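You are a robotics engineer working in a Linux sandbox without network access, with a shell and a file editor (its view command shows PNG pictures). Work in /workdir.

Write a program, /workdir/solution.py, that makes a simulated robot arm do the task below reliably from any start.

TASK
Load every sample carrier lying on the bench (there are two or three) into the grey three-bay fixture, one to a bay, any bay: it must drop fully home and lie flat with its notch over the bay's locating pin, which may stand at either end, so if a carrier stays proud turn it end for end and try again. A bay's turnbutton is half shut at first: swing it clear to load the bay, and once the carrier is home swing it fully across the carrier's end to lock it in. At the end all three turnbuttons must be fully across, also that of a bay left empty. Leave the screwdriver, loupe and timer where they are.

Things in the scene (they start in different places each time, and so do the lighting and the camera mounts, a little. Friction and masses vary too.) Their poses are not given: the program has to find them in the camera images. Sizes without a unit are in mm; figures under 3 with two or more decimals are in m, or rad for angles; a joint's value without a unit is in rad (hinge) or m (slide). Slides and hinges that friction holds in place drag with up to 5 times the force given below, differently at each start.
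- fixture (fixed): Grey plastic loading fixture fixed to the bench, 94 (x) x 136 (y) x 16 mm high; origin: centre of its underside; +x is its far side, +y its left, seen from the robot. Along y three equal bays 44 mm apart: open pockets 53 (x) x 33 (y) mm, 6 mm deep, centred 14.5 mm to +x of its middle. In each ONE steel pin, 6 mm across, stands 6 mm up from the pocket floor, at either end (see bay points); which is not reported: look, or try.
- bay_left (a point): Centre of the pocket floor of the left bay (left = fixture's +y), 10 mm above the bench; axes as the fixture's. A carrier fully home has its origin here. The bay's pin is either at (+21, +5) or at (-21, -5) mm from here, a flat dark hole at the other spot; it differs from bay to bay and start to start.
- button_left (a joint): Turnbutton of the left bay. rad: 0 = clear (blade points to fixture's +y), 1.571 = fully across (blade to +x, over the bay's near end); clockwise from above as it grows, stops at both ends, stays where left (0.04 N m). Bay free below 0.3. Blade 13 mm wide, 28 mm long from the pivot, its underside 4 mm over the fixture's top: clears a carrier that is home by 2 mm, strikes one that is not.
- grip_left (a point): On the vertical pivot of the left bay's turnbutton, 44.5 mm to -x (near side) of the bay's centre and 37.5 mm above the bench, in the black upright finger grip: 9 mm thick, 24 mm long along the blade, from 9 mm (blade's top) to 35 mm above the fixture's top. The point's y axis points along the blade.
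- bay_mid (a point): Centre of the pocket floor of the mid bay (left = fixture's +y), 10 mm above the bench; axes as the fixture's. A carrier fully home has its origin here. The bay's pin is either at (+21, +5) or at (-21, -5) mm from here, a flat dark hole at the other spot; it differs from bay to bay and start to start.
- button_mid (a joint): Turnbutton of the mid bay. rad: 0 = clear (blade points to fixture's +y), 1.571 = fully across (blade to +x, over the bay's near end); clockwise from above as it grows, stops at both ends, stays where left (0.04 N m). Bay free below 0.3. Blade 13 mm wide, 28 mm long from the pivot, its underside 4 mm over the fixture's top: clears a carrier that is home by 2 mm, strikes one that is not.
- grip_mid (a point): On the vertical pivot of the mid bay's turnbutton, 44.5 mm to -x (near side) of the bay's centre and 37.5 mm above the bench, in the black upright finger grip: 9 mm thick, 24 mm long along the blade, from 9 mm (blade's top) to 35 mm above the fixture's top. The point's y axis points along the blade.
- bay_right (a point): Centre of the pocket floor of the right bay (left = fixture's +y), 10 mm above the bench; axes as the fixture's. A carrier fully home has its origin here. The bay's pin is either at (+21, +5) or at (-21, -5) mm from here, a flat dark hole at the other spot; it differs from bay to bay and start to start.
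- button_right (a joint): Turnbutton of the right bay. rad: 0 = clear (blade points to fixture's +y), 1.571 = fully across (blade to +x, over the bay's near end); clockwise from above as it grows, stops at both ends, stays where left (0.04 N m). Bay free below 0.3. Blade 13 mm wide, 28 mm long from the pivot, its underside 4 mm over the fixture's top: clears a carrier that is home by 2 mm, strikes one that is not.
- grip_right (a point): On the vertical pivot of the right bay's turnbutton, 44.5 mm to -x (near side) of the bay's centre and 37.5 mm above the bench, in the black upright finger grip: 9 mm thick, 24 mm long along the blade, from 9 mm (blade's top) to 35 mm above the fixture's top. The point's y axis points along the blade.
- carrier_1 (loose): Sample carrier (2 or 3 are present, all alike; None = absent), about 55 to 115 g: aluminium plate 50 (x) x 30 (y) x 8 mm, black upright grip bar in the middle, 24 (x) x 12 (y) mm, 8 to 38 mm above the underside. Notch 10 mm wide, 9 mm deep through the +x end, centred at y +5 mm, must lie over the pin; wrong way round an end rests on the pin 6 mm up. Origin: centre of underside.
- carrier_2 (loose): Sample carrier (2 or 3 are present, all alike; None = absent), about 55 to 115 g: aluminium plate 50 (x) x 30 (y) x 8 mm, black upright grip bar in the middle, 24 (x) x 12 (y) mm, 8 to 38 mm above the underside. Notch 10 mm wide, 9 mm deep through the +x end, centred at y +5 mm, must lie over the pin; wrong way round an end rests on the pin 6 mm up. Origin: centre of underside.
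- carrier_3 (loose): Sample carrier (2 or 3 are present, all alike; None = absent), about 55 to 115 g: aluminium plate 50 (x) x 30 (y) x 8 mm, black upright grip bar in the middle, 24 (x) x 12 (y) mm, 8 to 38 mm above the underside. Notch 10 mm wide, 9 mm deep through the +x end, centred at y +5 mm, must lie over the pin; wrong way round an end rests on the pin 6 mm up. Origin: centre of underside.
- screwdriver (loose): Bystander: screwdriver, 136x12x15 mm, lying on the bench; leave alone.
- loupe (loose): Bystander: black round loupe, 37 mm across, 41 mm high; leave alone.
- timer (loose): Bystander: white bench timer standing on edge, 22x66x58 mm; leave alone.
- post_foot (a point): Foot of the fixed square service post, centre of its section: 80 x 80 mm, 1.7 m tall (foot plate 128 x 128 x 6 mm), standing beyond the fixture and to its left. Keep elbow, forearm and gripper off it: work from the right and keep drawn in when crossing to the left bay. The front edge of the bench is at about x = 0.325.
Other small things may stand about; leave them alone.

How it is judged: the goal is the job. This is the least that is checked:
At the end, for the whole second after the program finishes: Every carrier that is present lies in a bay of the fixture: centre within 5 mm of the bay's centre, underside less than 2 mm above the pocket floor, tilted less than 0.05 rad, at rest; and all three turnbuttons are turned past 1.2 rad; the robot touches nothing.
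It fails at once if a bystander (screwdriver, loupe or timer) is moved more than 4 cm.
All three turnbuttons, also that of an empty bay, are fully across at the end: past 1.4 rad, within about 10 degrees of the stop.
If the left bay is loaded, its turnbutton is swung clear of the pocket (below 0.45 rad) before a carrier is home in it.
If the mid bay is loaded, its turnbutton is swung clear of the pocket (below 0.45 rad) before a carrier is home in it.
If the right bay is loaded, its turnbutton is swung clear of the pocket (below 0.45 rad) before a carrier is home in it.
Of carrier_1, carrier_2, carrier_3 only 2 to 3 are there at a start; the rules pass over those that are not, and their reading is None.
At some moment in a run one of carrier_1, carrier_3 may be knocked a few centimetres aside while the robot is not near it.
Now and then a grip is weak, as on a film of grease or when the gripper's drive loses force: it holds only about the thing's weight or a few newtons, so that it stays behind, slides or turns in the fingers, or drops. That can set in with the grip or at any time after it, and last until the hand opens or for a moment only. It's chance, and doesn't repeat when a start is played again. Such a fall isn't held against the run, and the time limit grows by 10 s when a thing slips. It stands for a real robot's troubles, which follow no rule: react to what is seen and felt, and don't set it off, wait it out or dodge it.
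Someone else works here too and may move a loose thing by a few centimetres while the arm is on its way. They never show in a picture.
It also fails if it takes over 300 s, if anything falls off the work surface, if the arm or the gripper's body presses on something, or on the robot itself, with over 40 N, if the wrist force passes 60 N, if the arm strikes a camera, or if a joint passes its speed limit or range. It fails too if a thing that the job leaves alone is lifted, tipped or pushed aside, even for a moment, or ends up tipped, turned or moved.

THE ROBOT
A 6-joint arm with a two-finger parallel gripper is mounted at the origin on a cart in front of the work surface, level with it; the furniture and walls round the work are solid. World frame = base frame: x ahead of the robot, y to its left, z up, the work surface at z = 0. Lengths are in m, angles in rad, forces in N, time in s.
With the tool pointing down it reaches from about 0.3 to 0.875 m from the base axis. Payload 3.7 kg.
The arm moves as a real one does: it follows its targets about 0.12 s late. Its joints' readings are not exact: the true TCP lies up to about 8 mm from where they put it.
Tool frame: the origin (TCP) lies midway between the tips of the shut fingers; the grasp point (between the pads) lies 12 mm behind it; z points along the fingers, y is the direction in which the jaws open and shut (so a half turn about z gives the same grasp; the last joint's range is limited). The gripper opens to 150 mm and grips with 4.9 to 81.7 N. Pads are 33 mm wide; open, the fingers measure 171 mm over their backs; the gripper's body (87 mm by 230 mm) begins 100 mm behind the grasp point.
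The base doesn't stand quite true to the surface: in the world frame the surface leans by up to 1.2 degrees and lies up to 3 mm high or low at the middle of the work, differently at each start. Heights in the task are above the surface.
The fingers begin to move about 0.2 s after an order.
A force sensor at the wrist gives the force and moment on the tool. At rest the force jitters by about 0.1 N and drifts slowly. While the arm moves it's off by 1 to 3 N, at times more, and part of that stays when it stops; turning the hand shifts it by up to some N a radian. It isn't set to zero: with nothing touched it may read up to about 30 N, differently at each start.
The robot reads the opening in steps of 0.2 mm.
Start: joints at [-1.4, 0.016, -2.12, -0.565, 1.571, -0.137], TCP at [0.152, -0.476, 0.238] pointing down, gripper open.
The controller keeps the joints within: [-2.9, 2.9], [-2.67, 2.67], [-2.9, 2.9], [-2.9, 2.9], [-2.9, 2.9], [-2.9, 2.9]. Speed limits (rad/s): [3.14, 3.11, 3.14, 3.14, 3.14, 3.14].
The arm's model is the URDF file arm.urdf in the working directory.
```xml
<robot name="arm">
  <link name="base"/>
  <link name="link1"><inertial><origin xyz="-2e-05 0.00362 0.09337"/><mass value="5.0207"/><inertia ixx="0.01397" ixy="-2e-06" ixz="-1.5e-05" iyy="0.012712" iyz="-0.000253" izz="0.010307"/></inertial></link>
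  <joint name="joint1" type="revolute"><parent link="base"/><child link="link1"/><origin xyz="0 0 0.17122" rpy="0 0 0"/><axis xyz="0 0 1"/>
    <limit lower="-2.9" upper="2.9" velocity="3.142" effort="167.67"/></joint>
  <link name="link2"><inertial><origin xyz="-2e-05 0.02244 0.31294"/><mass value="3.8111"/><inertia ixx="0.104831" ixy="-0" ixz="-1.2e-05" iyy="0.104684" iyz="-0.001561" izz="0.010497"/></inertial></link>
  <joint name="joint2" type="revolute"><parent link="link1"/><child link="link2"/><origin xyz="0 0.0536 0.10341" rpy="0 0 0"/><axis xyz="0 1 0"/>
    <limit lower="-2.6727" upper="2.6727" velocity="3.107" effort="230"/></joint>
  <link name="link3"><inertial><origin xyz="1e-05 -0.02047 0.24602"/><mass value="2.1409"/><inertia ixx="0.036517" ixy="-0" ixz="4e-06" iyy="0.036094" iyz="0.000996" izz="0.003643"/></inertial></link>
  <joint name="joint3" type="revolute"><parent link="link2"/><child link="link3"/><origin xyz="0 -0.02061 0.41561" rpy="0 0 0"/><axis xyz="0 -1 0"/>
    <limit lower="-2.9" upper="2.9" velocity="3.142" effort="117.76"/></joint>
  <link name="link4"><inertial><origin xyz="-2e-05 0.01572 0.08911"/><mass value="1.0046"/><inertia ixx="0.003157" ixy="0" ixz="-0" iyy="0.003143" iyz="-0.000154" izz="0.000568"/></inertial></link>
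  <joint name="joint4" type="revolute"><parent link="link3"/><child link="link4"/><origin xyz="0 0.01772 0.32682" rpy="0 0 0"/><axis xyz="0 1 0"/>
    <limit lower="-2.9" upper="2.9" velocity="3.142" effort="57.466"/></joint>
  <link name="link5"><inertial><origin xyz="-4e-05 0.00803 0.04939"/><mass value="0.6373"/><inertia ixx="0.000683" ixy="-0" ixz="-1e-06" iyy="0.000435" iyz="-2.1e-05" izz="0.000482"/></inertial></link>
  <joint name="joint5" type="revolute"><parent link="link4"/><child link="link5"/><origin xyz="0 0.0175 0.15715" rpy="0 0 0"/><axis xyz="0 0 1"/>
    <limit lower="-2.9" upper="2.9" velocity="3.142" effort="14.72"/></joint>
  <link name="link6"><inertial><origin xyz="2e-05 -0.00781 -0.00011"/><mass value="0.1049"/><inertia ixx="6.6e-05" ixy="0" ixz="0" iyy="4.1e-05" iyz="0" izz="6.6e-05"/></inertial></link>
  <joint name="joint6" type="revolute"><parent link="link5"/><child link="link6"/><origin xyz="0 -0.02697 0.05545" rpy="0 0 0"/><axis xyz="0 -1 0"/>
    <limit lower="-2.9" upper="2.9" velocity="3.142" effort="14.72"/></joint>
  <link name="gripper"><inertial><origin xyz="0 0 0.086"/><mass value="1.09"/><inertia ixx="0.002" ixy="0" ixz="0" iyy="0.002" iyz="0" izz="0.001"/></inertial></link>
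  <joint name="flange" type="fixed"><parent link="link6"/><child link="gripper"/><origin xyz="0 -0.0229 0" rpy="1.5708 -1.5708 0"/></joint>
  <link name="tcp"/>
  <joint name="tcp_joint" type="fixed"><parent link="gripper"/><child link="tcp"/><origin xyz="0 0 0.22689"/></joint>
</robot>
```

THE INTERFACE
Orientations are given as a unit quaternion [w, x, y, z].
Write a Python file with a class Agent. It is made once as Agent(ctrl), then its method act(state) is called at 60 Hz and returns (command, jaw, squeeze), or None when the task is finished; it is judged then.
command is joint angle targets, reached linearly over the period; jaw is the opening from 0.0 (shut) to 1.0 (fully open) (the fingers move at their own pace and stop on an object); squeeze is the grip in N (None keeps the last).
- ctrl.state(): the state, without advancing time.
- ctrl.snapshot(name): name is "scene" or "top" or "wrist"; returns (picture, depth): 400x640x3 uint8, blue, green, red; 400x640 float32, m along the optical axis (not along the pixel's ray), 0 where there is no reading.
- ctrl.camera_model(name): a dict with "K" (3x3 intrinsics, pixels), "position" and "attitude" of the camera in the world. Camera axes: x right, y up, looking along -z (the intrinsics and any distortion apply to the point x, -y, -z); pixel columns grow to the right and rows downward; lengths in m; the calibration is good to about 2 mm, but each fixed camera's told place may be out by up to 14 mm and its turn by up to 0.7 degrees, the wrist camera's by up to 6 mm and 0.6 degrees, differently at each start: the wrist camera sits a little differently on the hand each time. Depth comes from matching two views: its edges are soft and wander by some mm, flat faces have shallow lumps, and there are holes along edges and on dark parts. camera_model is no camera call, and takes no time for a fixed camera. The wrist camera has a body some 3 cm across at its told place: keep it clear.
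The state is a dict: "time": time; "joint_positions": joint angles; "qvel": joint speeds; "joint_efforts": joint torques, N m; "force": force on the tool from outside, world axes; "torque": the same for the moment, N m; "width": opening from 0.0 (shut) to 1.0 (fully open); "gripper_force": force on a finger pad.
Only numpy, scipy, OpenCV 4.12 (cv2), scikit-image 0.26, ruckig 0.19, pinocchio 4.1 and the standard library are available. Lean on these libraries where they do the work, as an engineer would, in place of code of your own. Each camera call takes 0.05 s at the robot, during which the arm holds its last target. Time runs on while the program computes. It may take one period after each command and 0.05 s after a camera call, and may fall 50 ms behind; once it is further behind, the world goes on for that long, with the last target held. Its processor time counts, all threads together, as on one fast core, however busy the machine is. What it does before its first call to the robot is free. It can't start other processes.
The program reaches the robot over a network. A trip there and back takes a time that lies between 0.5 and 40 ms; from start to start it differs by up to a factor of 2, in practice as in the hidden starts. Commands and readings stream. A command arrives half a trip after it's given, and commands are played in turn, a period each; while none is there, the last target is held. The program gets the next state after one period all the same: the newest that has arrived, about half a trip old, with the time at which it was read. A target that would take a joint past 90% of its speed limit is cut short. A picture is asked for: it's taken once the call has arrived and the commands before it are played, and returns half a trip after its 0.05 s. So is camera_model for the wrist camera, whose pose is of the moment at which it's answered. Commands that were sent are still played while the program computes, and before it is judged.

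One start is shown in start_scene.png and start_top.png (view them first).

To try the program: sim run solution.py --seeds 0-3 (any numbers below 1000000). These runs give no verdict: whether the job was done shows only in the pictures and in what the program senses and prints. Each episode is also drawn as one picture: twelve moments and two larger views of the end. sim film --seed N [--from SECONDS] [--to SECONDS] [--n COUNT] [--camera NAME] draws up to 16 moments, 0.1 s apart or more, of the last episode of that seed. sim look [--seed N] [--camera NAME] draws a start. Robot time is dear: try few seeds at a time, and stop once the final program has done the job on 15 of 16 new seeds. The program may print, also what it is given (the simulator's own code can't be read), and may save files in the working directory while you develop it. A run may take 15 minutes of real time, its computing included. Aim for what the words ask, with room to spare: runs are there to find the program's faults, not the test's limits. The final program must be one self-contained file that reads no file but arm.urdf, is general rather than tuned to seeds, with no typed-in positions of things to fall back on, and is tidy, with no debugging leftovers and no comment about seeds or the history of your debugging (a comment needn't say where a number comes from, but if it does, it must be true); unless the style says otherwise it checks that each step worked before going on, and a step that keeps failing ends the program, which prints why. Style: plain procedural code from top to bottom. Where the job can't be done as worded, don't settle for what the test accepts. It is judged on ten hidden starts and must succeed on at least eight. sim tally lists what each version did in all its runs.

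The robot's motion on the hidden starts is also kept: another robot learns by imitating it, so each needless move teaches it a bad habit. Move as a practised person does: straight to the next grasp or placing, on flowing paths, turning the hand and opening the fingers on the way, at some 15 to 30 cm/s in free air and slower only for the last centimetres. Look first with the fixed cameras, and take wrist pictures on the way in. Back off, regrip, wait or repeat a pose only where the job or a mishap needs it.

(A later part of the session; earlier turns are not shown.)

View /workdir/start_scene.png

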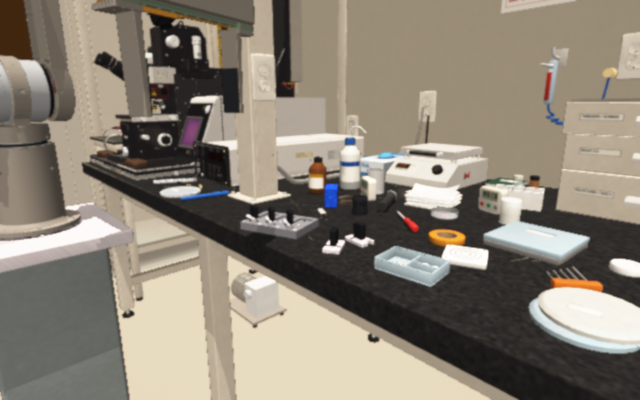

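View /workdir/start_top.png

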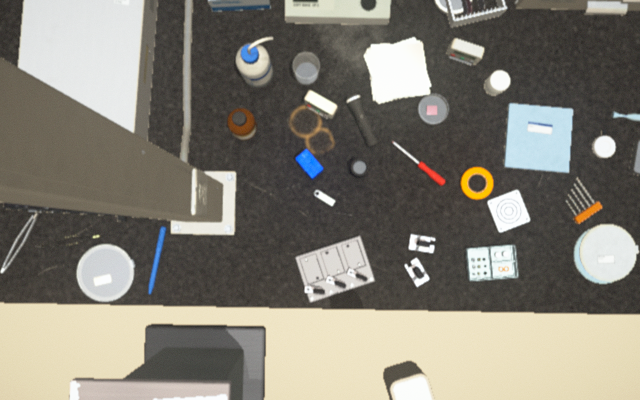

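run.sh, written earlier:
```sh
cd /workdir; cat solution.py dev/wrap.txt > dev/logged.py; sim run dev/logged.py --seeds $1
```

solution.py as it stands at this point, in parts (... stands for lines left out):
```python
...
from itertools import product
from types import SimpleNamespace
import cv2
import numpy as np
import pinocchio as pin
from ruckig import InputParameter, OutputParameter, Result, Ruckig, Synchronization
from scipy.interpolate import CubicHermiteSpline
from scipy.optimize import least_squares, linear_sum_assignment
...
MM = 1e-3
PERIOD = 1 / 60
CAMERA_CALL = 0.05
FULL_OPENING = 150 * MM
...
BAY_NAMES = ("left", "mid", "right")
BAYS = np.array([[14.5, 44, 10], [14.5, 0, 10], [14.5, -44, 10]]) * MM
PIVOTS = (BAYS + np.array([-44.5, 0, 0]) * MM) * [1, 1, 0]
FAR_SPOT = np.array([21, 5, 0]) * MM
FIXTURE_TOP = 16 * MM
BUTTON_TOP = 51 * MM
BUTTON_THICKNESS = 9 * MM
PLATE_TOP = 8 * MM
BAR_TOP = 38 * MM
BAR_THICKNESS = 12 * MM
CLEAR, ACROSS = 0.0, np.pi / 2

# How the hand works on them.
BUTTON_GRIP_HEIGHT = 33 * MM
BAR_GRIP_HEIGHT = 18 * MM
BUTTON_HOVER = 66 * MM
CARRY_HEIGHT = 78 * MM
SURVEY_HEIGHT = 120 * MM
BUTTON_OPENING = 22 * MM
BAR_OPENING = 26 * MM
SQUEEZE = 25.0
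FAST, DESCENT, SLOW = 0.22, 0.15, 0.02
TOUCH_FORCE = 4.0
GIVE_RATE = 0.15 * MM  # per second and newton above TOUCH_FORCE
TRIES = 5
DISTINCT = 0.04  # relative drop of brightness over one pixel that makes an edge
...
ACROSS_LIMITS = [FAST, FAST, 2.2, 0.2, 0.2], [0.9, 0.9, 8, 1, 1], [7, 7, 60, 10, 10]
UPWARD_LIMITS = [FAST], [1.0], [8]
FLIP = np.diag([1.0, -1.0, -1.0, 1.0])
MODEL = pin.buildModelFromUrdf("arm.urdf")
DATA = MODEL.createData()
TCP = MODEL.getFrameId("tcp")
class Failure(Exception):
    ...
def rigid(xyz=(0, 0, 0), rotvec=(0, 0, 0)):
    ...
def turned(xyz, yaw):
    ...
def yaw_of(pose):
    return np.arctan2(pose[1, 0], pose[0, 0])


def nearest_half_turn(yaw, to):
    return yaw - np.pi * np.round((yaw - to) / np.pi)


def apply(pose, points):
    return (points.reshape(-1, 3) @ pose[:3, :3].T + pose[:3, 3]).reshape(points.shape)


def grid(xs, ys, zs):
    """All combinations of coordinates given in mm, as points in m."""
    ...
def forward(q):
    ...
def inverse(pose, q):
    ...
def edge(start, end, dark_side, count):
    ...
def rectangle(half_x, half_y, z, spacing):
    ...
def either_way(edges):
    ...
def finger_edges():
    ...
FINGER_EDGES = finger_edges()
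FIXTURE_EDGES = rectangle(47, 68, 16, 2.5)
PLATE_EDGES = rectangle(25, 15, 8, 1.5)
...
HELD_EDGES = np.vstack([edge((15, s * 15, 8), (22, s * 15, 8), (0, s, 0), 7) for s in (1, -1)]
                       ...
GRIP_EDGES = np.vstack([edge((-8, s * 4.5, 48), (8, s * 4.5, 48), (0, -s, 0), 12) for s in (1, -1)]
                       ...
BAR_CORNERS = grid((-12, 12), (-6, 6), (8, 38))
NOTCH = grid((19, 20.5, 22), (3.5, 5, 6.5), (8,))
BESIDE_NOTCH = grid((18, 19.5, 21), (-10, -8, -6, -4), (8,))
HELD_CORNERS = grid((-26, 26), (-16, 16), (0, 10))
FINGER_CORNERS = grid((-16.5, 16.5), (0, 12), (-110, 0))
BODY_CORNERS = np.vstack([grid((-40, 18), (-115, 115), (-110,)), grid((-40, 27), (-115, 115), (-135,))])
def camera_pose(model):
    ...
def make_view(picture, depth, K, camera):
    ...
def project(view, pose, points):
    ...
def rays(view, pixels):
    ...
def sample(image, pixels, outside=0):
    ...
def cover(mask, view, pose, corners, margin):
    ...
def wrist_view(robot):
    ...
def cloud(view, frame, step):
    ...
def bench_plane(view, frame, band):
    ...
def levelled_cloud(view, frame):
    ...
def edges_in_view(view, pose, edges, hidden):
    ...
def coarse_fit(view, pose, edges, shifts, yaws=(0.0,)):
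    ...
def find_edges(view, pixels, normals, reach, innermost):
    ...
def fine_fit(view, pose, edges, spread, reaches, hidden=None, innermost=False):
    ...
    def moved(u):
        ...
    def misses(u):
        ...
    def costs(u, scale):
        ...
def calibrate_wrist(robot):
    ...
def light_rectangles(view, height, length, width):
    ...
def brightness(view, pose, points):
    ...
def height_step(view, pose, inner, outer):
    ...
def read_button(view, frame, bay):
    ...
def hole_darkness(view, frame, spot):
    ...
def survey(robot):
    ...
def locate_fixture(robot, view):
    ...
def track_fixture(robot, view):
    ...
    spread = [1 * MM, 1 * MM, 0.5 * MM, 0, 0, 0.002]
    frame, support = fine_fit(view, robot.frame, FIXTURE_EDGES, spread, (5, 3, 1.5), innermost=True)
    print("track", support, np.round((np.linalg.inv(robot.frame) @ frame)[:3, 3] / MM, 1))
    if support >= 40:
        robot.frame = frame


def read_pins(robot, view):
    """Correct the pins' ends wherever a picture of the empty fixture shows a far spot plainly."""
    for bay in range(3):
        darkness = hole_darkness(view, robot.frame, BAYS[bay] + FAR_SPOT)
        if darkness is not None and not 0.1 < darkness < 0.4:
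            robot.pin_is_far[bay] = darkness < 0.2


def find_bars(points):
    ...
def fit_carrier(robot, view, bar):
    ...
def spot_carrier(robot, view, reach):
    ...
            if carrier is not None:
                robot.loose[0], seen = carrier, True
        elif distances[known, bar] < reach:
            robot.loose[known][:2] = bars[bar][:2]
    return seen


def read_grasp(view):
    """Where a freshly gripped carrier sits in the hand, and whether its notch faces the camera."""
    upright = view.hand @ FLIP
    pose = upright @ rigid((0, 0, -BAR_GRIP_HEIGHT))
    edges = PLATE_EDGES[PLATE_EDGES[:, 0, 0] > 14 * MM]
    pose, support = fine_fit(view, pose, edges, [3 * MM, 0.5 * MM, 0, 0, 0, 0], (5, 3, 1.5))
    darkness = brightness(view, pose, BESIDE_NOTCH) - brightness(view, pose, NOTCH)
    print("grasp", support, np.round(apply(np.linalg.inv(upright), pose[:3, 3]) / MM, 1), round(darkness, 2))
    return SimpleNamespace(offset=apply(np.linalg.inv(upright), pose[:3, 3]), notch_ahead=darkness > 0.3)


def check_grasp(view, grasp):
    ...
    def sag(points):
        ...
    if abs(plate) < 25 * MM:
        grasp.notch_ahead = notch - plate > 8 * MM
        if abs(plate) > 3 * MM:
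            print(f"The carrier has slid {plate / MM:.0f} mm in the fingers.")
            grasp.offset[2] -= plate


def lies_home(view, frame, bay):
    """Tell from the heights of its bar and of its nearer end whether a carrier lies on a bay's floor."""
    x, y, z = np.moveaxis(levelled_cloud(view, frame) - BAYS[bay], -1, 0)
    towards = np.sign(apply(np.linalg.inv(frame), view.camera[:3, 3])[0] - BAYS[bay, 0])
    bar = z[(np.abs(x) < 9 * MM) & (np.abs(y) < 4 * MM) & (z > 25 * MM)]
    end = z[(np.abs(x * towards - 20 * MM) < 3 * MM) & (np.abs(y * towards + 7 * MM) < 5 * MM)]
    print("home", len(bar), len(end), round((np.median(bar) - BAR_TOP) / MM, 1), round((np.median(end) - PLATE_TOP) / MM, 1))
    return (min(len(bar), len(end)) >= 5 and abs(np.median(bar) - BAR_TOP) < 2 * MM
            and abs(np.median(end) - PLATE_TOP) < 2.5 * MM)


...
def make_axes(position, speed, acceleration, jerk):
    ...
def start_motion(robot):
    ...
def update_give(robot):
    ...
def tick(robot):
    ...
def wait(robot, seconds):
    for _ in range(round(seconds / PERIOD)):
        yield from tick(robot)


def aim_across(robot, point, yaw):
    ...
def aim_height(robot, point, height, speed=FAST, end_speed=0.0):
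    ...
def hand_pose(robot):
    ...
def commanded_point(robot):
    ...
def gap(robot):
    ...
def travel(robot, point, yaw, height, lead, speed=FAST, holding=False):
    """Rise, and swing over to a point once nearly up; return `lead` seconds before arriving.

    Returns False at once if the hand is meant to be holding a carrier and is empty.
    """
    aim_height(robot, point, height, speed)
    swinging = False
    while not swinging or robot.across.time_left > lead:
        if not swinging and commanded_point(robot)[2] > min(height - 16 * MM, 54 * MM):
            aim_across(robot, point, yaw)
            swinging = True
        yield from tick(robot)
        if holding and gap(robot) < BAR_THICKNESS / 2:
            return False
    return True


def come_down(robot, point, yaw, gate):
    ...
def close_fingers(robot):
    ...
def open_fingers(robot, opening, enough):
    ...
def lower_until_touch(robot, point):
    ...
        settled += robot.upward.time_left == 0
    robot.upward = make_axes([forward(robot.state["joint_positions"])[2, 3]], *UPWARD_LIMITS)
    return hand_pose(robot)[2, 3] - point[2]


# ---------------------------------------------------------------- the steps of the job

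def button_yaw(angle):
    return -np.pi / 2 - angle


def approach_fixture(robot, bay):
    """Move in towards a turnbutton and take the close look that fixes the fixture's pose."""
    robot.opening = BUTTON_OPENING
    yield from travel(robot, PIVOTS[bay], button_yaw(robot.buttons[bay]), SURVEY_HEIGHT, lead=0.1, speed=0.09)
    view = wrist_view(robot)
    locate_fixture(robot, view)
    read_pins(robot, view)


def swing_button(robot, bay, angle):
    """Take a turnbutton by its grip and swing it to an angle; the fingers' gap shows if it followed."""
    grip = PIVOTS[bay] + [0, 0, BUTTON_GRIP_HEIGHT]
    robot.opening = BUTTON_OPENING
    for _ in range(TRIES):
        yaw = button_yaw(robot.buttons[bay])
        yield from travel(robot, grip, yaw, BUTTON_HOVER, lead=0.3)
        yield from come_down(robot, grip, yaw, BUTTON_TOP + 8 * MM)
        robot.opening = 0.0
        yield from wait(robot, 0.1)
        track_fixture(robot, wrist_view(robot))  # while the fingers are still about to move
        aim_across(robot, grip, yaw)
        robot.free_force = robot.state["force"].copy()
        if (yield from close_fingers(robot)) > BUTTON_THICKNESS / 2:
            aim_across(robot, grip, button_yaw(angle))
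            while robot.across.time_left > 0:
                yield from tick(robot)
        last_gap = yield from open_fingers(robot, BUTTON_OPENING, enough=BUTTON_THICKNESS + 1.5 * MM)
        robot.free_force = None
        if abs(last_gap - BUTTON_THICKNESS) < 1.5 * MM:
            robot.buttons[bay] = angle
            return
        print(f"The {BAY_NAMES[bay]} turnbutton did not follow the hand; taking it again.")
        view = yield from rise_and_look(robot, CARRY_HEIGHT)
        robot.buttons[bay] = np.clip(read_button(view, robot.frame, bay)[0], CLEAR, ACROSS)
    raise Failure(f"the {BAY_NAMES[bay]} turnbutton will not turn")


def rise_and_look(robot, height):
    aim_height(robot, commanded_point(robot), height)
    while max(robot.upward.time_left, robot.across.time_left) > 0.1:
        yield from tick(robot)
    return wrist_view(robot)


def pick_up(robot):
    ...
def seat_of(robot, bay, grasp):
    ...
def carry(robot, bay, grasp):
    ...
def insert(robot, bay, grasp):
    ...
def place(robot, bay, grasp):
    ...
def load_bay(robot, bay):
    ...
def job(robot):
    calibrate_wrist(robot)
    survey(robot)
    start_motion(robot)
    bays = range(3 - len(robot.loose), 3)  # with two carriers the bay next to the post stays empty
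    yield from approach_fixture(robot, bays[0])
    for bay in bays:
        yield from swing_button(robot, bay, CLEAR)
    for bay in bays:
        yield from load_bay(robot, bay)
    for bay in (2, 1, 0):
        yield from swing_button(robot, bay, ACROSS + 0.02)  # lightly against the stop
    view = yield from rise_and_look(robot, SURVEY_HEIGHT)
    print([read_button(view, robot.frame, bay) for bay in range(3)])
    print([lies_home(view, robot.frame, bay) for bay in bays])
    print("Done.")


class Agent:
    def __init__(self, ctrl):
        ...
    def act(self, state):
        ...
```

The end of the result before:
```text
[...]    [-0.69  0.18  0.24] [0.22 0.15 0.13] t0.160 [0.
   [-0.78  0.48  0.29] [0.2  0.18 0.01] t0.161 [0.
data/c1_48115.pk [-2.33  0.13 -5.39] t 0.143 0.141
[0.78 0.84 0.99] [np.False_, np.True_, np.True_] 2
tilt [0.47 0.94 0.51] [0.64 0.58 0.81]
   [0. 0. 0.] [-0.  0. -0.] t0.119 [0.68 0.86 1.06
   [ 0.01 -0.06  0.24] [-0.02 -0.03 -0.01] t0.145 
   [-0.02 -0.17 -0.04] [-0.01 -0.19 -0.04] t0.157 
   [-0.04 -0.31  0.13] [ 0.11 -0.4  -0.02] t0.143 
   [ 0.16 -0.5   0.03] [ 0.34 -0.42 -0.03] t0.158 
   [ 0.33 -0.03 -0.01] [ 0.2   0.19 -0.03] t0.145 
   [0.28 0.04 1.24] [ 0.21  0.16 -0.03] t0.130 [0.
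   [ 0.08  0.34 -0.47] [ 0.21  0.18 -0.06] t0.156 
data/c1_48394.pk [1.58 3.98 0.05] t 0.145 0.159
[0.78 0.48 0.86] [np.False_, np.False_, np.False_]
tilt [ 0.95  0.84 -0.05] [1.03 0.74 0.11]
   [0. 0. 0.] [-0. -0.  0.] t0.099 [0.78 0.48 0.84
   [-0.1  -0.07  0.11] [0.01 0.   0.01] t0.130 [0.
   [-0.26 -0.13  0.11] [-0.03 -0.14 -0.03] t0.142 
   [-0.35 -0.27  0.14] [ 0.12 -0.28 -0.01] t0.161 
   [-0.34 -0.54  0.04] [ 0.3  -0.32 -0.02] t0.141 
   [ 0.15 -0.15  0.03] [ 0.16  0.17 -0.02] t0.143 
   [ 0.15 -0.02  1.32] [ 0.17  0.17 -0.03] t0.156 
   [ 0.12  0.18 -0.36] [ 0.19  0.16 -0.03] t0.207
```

```bash
cd /workdir; python - <<'E'
exec(open('dev/ed.py').read())
rep("def read_pins",'''def track_button(robot, view, bay):
    """Touch up the fixture's place and a turnbutton's angle from its grip between the open fingers."""
    pose = robot.frame @ turned(PIVOTS[bay], button_yaw(robot.buttons[bay]))
    pose, support = fine_fit(view, pose, GRIP_EDGES, [1.5 * MM, 1.5 * MM, 0, 0, 0, 0.15], (6, 3, 1.5))
    print("button", support, np.round(((np.linalg.inv(robot.frame) @ pose)[:3, 3] - PIVOTS[bay]) / MM, 1))
    if support >= 18:
        pose = np.linalg.inv(robot.frame) @ pose
        robot.frame = robot.frame @ rigid(pose[:3, 3] - PIVOTS[bay])
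        robot.buttons[bay] = nearest_half_turn(-np.pi / 2 - yaw_of(pose), robot.buttons[bay])


def read_pins''')
block("def button_yaw","def approach_fixture","")
rep("def apply(",'''def button_yaw(angle):
    """The hand's yaw that holds a turnbutton at an angle, with the blade pointing away from the camera."""
    return -np.pi / 2 - angle


def apply(''')
rep("""        track_fixture(robot, wrist_view(robot))  # while the fingers are still about to move
        aim_across(robot, grip, yaw)
""","""        track_button(robot, wrist_view(robot), bay)  # the fingers take 0.2 s to start moving
        aim_across(robot, grip, button_yaw(robot.buttons[bay]))
""")
block("def read_grasp","def lies_home",'''def depth_beyond(view, pose, points):
    """How far below some points of a pose the depth picture puts what it sees there."""
    eye = apply(np.linalg.inv(pose), view.camera[:3, 3])
    expected = apply(view.world @ pose, points)[:, 2]
    depth = sample(view.depth, project(view, pose, points).round())
    return np.median(np.where(depth > 0, depth / expected - 1, np.inf)) * (eye[2] - points[0, 2])


def read_grasp(view):
    """Where a freshly gripped carrier sits in the hand, and whether its notch faces the camera."""
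    upright = view.hand @ FLIP
    pose = upright @ rigid((0, 0, -BAR_GRIP_HEIGHT))
    pose, support = fine_fit(view, pose, HELD_EDGES, [3 * MM, 0.5 * MM, 0, 0, 0, 0], (7, 3, 1.5))
    darkness = brightness(view, pose, BESIDE_NOTCH) - brightness(view, pose, NOTCH)
    print("grasp", support, np.round(apply(np.linalg.inv(upright), pose[:3, 3]) / MM, 1), round(darkness, 2))
    return SimpleNamespace(offset=apply(np.linalg.inv(upright), pose[:3, 3]), notch_ahead=darkness > 0.3,
                           depth_error=depth_beyond(view, pose, BESIDE_NOTCH))


def check_grasp(view, grasp):
    """Bring a grasp up to date from a depth picture of the carrier in the air."""
    pose = view.hand @ FLIP @ rigid(grasp.offset)
    plate, notch = (depth_beyond(view, pose, points) - grasp.depth_error for points in (BESIDE_NOTCH, NOTCH))
    print("sag", np.round([plate / MM, notch / MM], 1))
    if abs(plate) < 25 * MM:
        grasp.notch_ahead = notch - plate > 8 * MM
        if abs(plate) > 2 * MM:
            print(f"The carrier has slid {plate / MM:.0f} mm in the fingers.")
            grasp.offset[2] -= plate


''')
block("    bays = range(3 - len","class Agent",'''    bays = range(3 - len(robot.loose), 3)  # with two carriers the left bay, next to the post, stays empty
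    yield from approach_fixture(robot, 0)
    for bay in range(3):
        yield from swing_button(robot, bay, CLEAR if bay in bays else LOCKED)
    for bay in bays:
        yield from load_bay(robot, bay)
    for bay in reversed(bays):
        yield from swing_button(robot, bay, LOCKED)
    yield from rise(robot, SURVEY_HEIGHT)
    print(f"Done: {len(bays)} carriers are home and all turnbuttons are across.")


''')
rep("CLEAR, ACROSS = 0.0, np.pi / 2","CLEAR, ACROSS = 0.0, np.pi / 2\nLOCKED = ACROSS + 0.02  # lightly against the stop")
rep("def rise_and_look(","def rise(")
rep("""> 0.1:
        yield from tick(robot)
    return wrist_view(robot)""","""> 0:
        yield from tick(robot)""")
rep("""        view = yield from rise_and_look(robot, CARRY_HEIGHT)
        robot.buttons[bay] = np.clip(read_button(view, robot.frame""","""        yield from rise(robot, CARRY_HEIGHT)
        robot.buttons[bay] = np.clip(read_button(wrist_view(robot), robot.frame""")
save()
E
rm data/r_*; bash dev/run.sh 4-11 | grep -v drawn
```

```text
seed 4: ran (36.53 s, 0.54 s of it while the program computed)
  peaks (forces smoothed over 0.04 s; joint_speed as a share of its limit): {'wrist_N': 24.55, 'joint_speed': 0.73}
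  printed:
    2.62 button 32 [-1.  -0.4  0. ]
    5.24 button 32 [ 0.3 -0.1  0. ]
    7.97 button 32 [ 0.2 -0.2  0. ]
    11.53 grasp 26 [ -0.6  -0.3 -18. ] -0.01
    12.92 sag [0.2 0.6]
    13.49 track 149 [-0.6 -0.3  0.5]
    14.41 proud -0.9
    14.72 home 159 47 0.1 0.0
    17.79 grasp 20 [ -1.3  -0.3 -18. ] 1.47
    19.14 sag [-0.6 59. ]
    19.72 track 100 [-0.8 -0.4  0.7]
    20.36 proud 3.9
    20.36 The carrier stands 4 mm proud of the right bay; turning it end for end.
    22.36 sag [-0.5 59.9]
    22.94 track 140 [0.8 0.3 0.4]
    23.62 proud 3.7
    23.62 The carrier stands 4 mm proud of the right bay; turning it end for end.
    25.62 sag [-0.4 60.7]
    26.19 track 102 [-0.7 -0.6 -0.3]
    27.19 proud -1.2
    27.51 home 157 53 0.1 -0.1
    29.23 button 32 [0.2 1.  0. ]
    32.54 button 32 [ 0.  -0.2  0. ]
    34.99 Done: 2 carriers are home and all turnbuttons are across.
    34.99 data/r_481157.pk
seed 5: ran (38.57 s, 0.48 s of it while the program computed)
  peaks (forces smoothed over 0.04 s; joint_speed as a share of its limit): {'wrist_N': 19.02, 'joint_speed': 0.77}
  printed:
    2.58 button 31 [ 0.1 -0.3 -0. ]
    5.03 button 32 [-0.3 -0.   0. ]
    7.43 button 32 [0.2 0.  0. ]
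    11.00 grasp 20 [ -1.5  -0.1 -18. ] 0.02
    12.85 sag [-0.   0.2]
    13.41 track 130 [-0.1 -0.3 -0.1]
    14.31 proud -0.6
    14.61 home 145 49 0.1 0.3
    17.27 grasp 23 [ -1.7  -0.1 -18. ] 1.13
    18.58 sag [-0.5 54.2]
    19.15 track 143 [ 0.  -0.   0.4]
    20.12 proud -1.2
    20.42 home 140 48 -0.0 0.3
    23.31 grasp 20 [ -0.9  -0.1 -18. ] 0.02
    24.69 sag [-0.3 -0.1]
    25.26 track 95 [-0.8 -0.6  0.5]
    26.21 proud -1.2
    26.51 home 145 53 0.1 0.1
    28.23 button 32 [0.3 0.4 0. ]
    31.51 button 32 [0. 0. 0.]
    34.79 button 32 [0.1 0.2 0. ]
    37.21 Done: 3 carriers are home and all turnbuttons are across.
    37.21 data/r_442688.pk
seed 6: ran (30.37 s, 0.62 s of it while the program computed)
  peaks (forces smoothed over 0.04 s; joint_speed as a share of its limit): {'wrist_N': 17.05, 'joint_speed': 0.73}
  printed:
    2.61 button 32 [ 0.1 -0.2 -0. ]
    5.28 button 32 [-0.1  0.1  0. ]
    7.77 button 32 [-0.  -0.1 -0. ]
    11.24 grasp 26 [ -1.2  -0.4 -18. ] 1.52
    13.22 sag [-0. 59.]
    13.80 track 130 [-1.  -1.2  0.2]
    14.77 proud -0.8
    15.07 home 162 48 -0.1 -0.1
    17.66 grasp 20 [ -1.2  -0.3 -18. ] 0.0
    19.57 sag [-0.4  0.2]
    20.13 track 140 [0.9 0.6 0.1]
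    21.11 proud -1.1
    21.41 home 150 53 -0.1 -0.0
    23.12 button 32 [-0.6  0.5  0. ]
    26.41 button 32 [ 0.  -0.1 -0. ]
    28.83 Done: 2 carriers are home and all turnbuttons are across.
    28.83 data/r_466294.pk
seed 7: ran (39.12 s, 0.54 s of it while the program computed)
  peaks (forces smoothed over 0.04 s; joint_speed as a share of its limit): {'wrist_N': 15.76, 'joint_speed': 0.76}
  printed:
    2.74 button 32 [ 0.3  0.1 -0. ]
    5.21 button 32 [-0.1 -0.2 -0. ]
    7.51 button 32 [-0.2  0.1  0. ]
    10.99 grasp 25 [ -1.9  -0.1 -18. ] 1.38
    13.03 sag [-0.1 57.1]
    13.60 track 131 [ 0.1 -0.5 -0. ]
    14.50 proud -0.6
    14.80 home 127 56 0.2 0.2
    17.58 grasp 23 [ -0.8  -0.2 -18. ] 0.0
    19.32 sag [-0.   0.1]
    19.88 track 145 [ 0.1 -0.   0.4]
    20.85 proud -1.2
    21.15 home 124 52 0.0 0.2
    23.72 grasp 20 [ -0.7  -0.1 -18. ] -0.07
    25.20 sag [-0.   0.5]
    25.77 track 100 [-0.8 -0.6  0.4]
    26.73 proud -1.1
    27.03 home 151 54 -0.1 0.1
    28.75 button 32 [0.3 0.8 0. ]
    32.03 button 32 [ 0.   0.2 -0. ]
    35.32 button 32 [-0. -0. -0.]
    37.73 Done: 3 carriers are home and all turnbuttons are across.
    37.73 data/r_447973.pk
seed 8: ran (28.24 s, 0.47 s of it while the program computed)
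  peaks (forces smoothed over 0.04 s; joint_speed as a share of its limit): {'wrist_N': 18.25, 'joint_speed': 0.73}; upsets: ['carrier_1 was moved 16 mm at 4.6 s']
  printed:
    2.48 button 32 [-1.6 -0.3  0. ]
    5.23 button 32 [-0.1  0.1  0. ]
    7.53 button 32 [ 0.1 -0.1  0. ]
    10.94 grasp 23 [ -2.2  -0.2 -18. ] -0.01
    12.38 sag [ 0.1 -0.1]
    12.93 track 149 [-0.1 -0.2  0.2]
    13.82 proud -0.7
    14.12 home 134 40 0.3 -0.1
    16.38 grasp 21 [ -0.9  -0.2 -18. ] -0.0
    17.48 sag [0.1 0. ]
    18.04 track 141 [-0.  -0.1  0.5]
    18.99 proud -1.1
    19.29 home 122 46 0.3 0.2
    21.00 button 32 [-0.5  0.   0. ]
    24.28 button 32 [0.  0.3 0. ]
    26.69 Done: 2 carriers are home and all turnbuttons are across.
    26.69 data/r_450514.pk
seed 9: ran (45.32 s, 0.19 s of it while the program computed)
  peaks (forces smoothed over 0.04 s; joint_speed as a share of its limit): {'wrist_N': 16.86, 'joint_speed': 0.72}; upsets: ['carrier_1 was moved 22 mm at 2.0 s']
  printed:
    2.49 button 32 [ 0.8 -0.3  0. ]
    5.04 button 32 [-0.1 -0.2  0. ]
    7.64 button 32 [-0.1  0.2 -0. ]
    11.09 grasp 20 [ -1.5  -0.1 -18. ] 1.28
    12.71 sag [ 0.1 60.1]
    13.28 track 104 [-0.6 -0.9 -0.4]
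    14.20 proud -0.9
    14.50 home 164 52 -0.1 -0.1
    16.95 grasp 19 [ -2.1  -0.1 -18. ] 0.0
    18.92 sag [0.  0.3]
    19.48 track 146 [ 0.8  0.7 -0.6]
    20.12 proud 5.1
    20.12 The carrier stands 5 mm proud of the mid bay; turning it end for end.
    22.12 sag [0.3 0.3]
    22.68 track 119 [-1.  -0.9  0.4]
    23.27 proud 4.9
    23.27 The carrier stands 5 mm proud of the mid bay; turning it end for end.
    25.27 sag [0.2 0.3]
    25.84 track 144 [ 1.1  0.8 -0.4]
    26.74 proud -0.4
    27.04 home 146 49 0.1 0.2
    30.19 grasp 24 [ -1.5  -0.2 -18. ] 0.0
    31.48 sag [0.5 0.2]
    32.04 track 96 [-1.1 -0.8  0.6]
    32.98 proud -1.2
    33.28 home 166 53 0.2 0.0
    35.00 button 32 [ 0.4  1.  -0. ]
    38.28 button 32 [ 0.1 -0.1 -0. ]
    41.58 button 32 [ 0.1 -0.  -0. ]
    44.00 Done: 3 carriers are home and all turnbuttons are across.
    44.00 data/r_463507.pk
seed 10: ran (39.04 s, 0.23 s of it while the program computed)
  peaks (forces smoothed over 0.04 s; joint_speed as a share of its limit): {'wrist_N': 17.88, 'joint_speed': 0.71}; upsets: ['carrier_1 knocked at 21.9 s']
  printed:
    2.46 button 30 [ 0.   0.1 -0. ]
    4.84 button 32 [ 0.  -0.2 -0. ]
    7.44 button 30 [ 0.3 -0.1 -0. ]
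    10.88 grasp 18 [ -0.8  -0.2 -18. ] 1.2
    12.41 sag [ 0.5 50.8]
    12.97 track 134 [-0.2 -0.3 -0.1]
    13.88 proud -0.5
    14.18 home 140 55 -0.1 0.0
    17.12 grasp 20 [ -1.6  -0.2 -18. ] 1.18
    18.34 sag [-0.  58.8]
    18.91 track 120 [-1.  -0.7  0.4]
    19.88 proud -1.0
    20.18 home 139 50 -0.2 -0.0
    23.23 grasp 20 [ -1.5  -0.2 -18. ] 0.0
    25.21 sag [-0.1  0.3]
    25.77 track 100 [ 0.1 -0.1  0.5]
    26.73 proud -1.1
    27.02 home 135 47 -0.3 -0.1
    28.74 button 32 [ 0.2  0.8 -0. ]
    32.02 button 31 [-0.  -0.6  0. ]
    35.31 button 32 [0.  0.8 0. ]
    37.73 Done: 3 carriers are home and all turnbuttons are across.
    37.73 data/r_474341.pk
seed 11: ran (44.08 s, 0.28 s of it while the program computed)
  peaks (forces smoothed over 0.04 s; joint_speed as a share of its limit): {'wrist_N': 18.78, 'joint_speed': 0.7}
  printed:
    2.44 button 32 [-0.6 -1.3  0. ]
    4.92 button 32 [-0.1 -0.1 -0. ]
    7.28 button 32 [ 0.2 -0.   0. ]
    10.47 grasp 23 [ -2.8  -0.1 -18. ] -0.09
    12.03 sag [-0.2 -0.5]
    12.60 track 133 [ 0.2  0.4 -2. ]
    13.50 proud 1.2
    13.80 home 159 44 -0.1 0.2
    16.22 grasp 23 [ -1.8  -0.2 -18. ] -0.0
    17.40 sag [-0.1 -0.2]
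    17.97 track 145 [ 0.2 -0.2 -0.2]
    18.87 proud -0.5
    19.17 home 134 46 -0.0 0.0
    21.69 grasp 20 [ -1.2  -0.4 -18. ] 1.3
    23.77 sag [-0.6 58.2]
    24.34 track 105 [-0.7 -0.8  0.3]
    24.96 proud 4.6
    24.96 The carrier stands 5 mm proud of the right bay; turning it end for end.
    26.96 sag [-0.3 57.5]
    27.52 track 135 [0.7 0.7 0.1]
    28.16 proud 4.4
    28.16 The carrier stands 4 mm proud of the right bay; turning it end for end.
    30.16 sag [-0.3 58.2]
    30.73 track 106 [-0.8 -0.7 -0. ]
    31.71 proud -1.1
    32.01 home 140 58 0.2 0.2
    33.73 button 32 [0.3 1.1 0. ]
    37.01 button 32 [ 0.  -0.1  0. ]
    40.29 button 32 [-0.  -0.2  0. ]
    42.72 Done: 3 carriers are home and all turnbuttons are across.
    42.72 data/r_428144.pk
8 run
```

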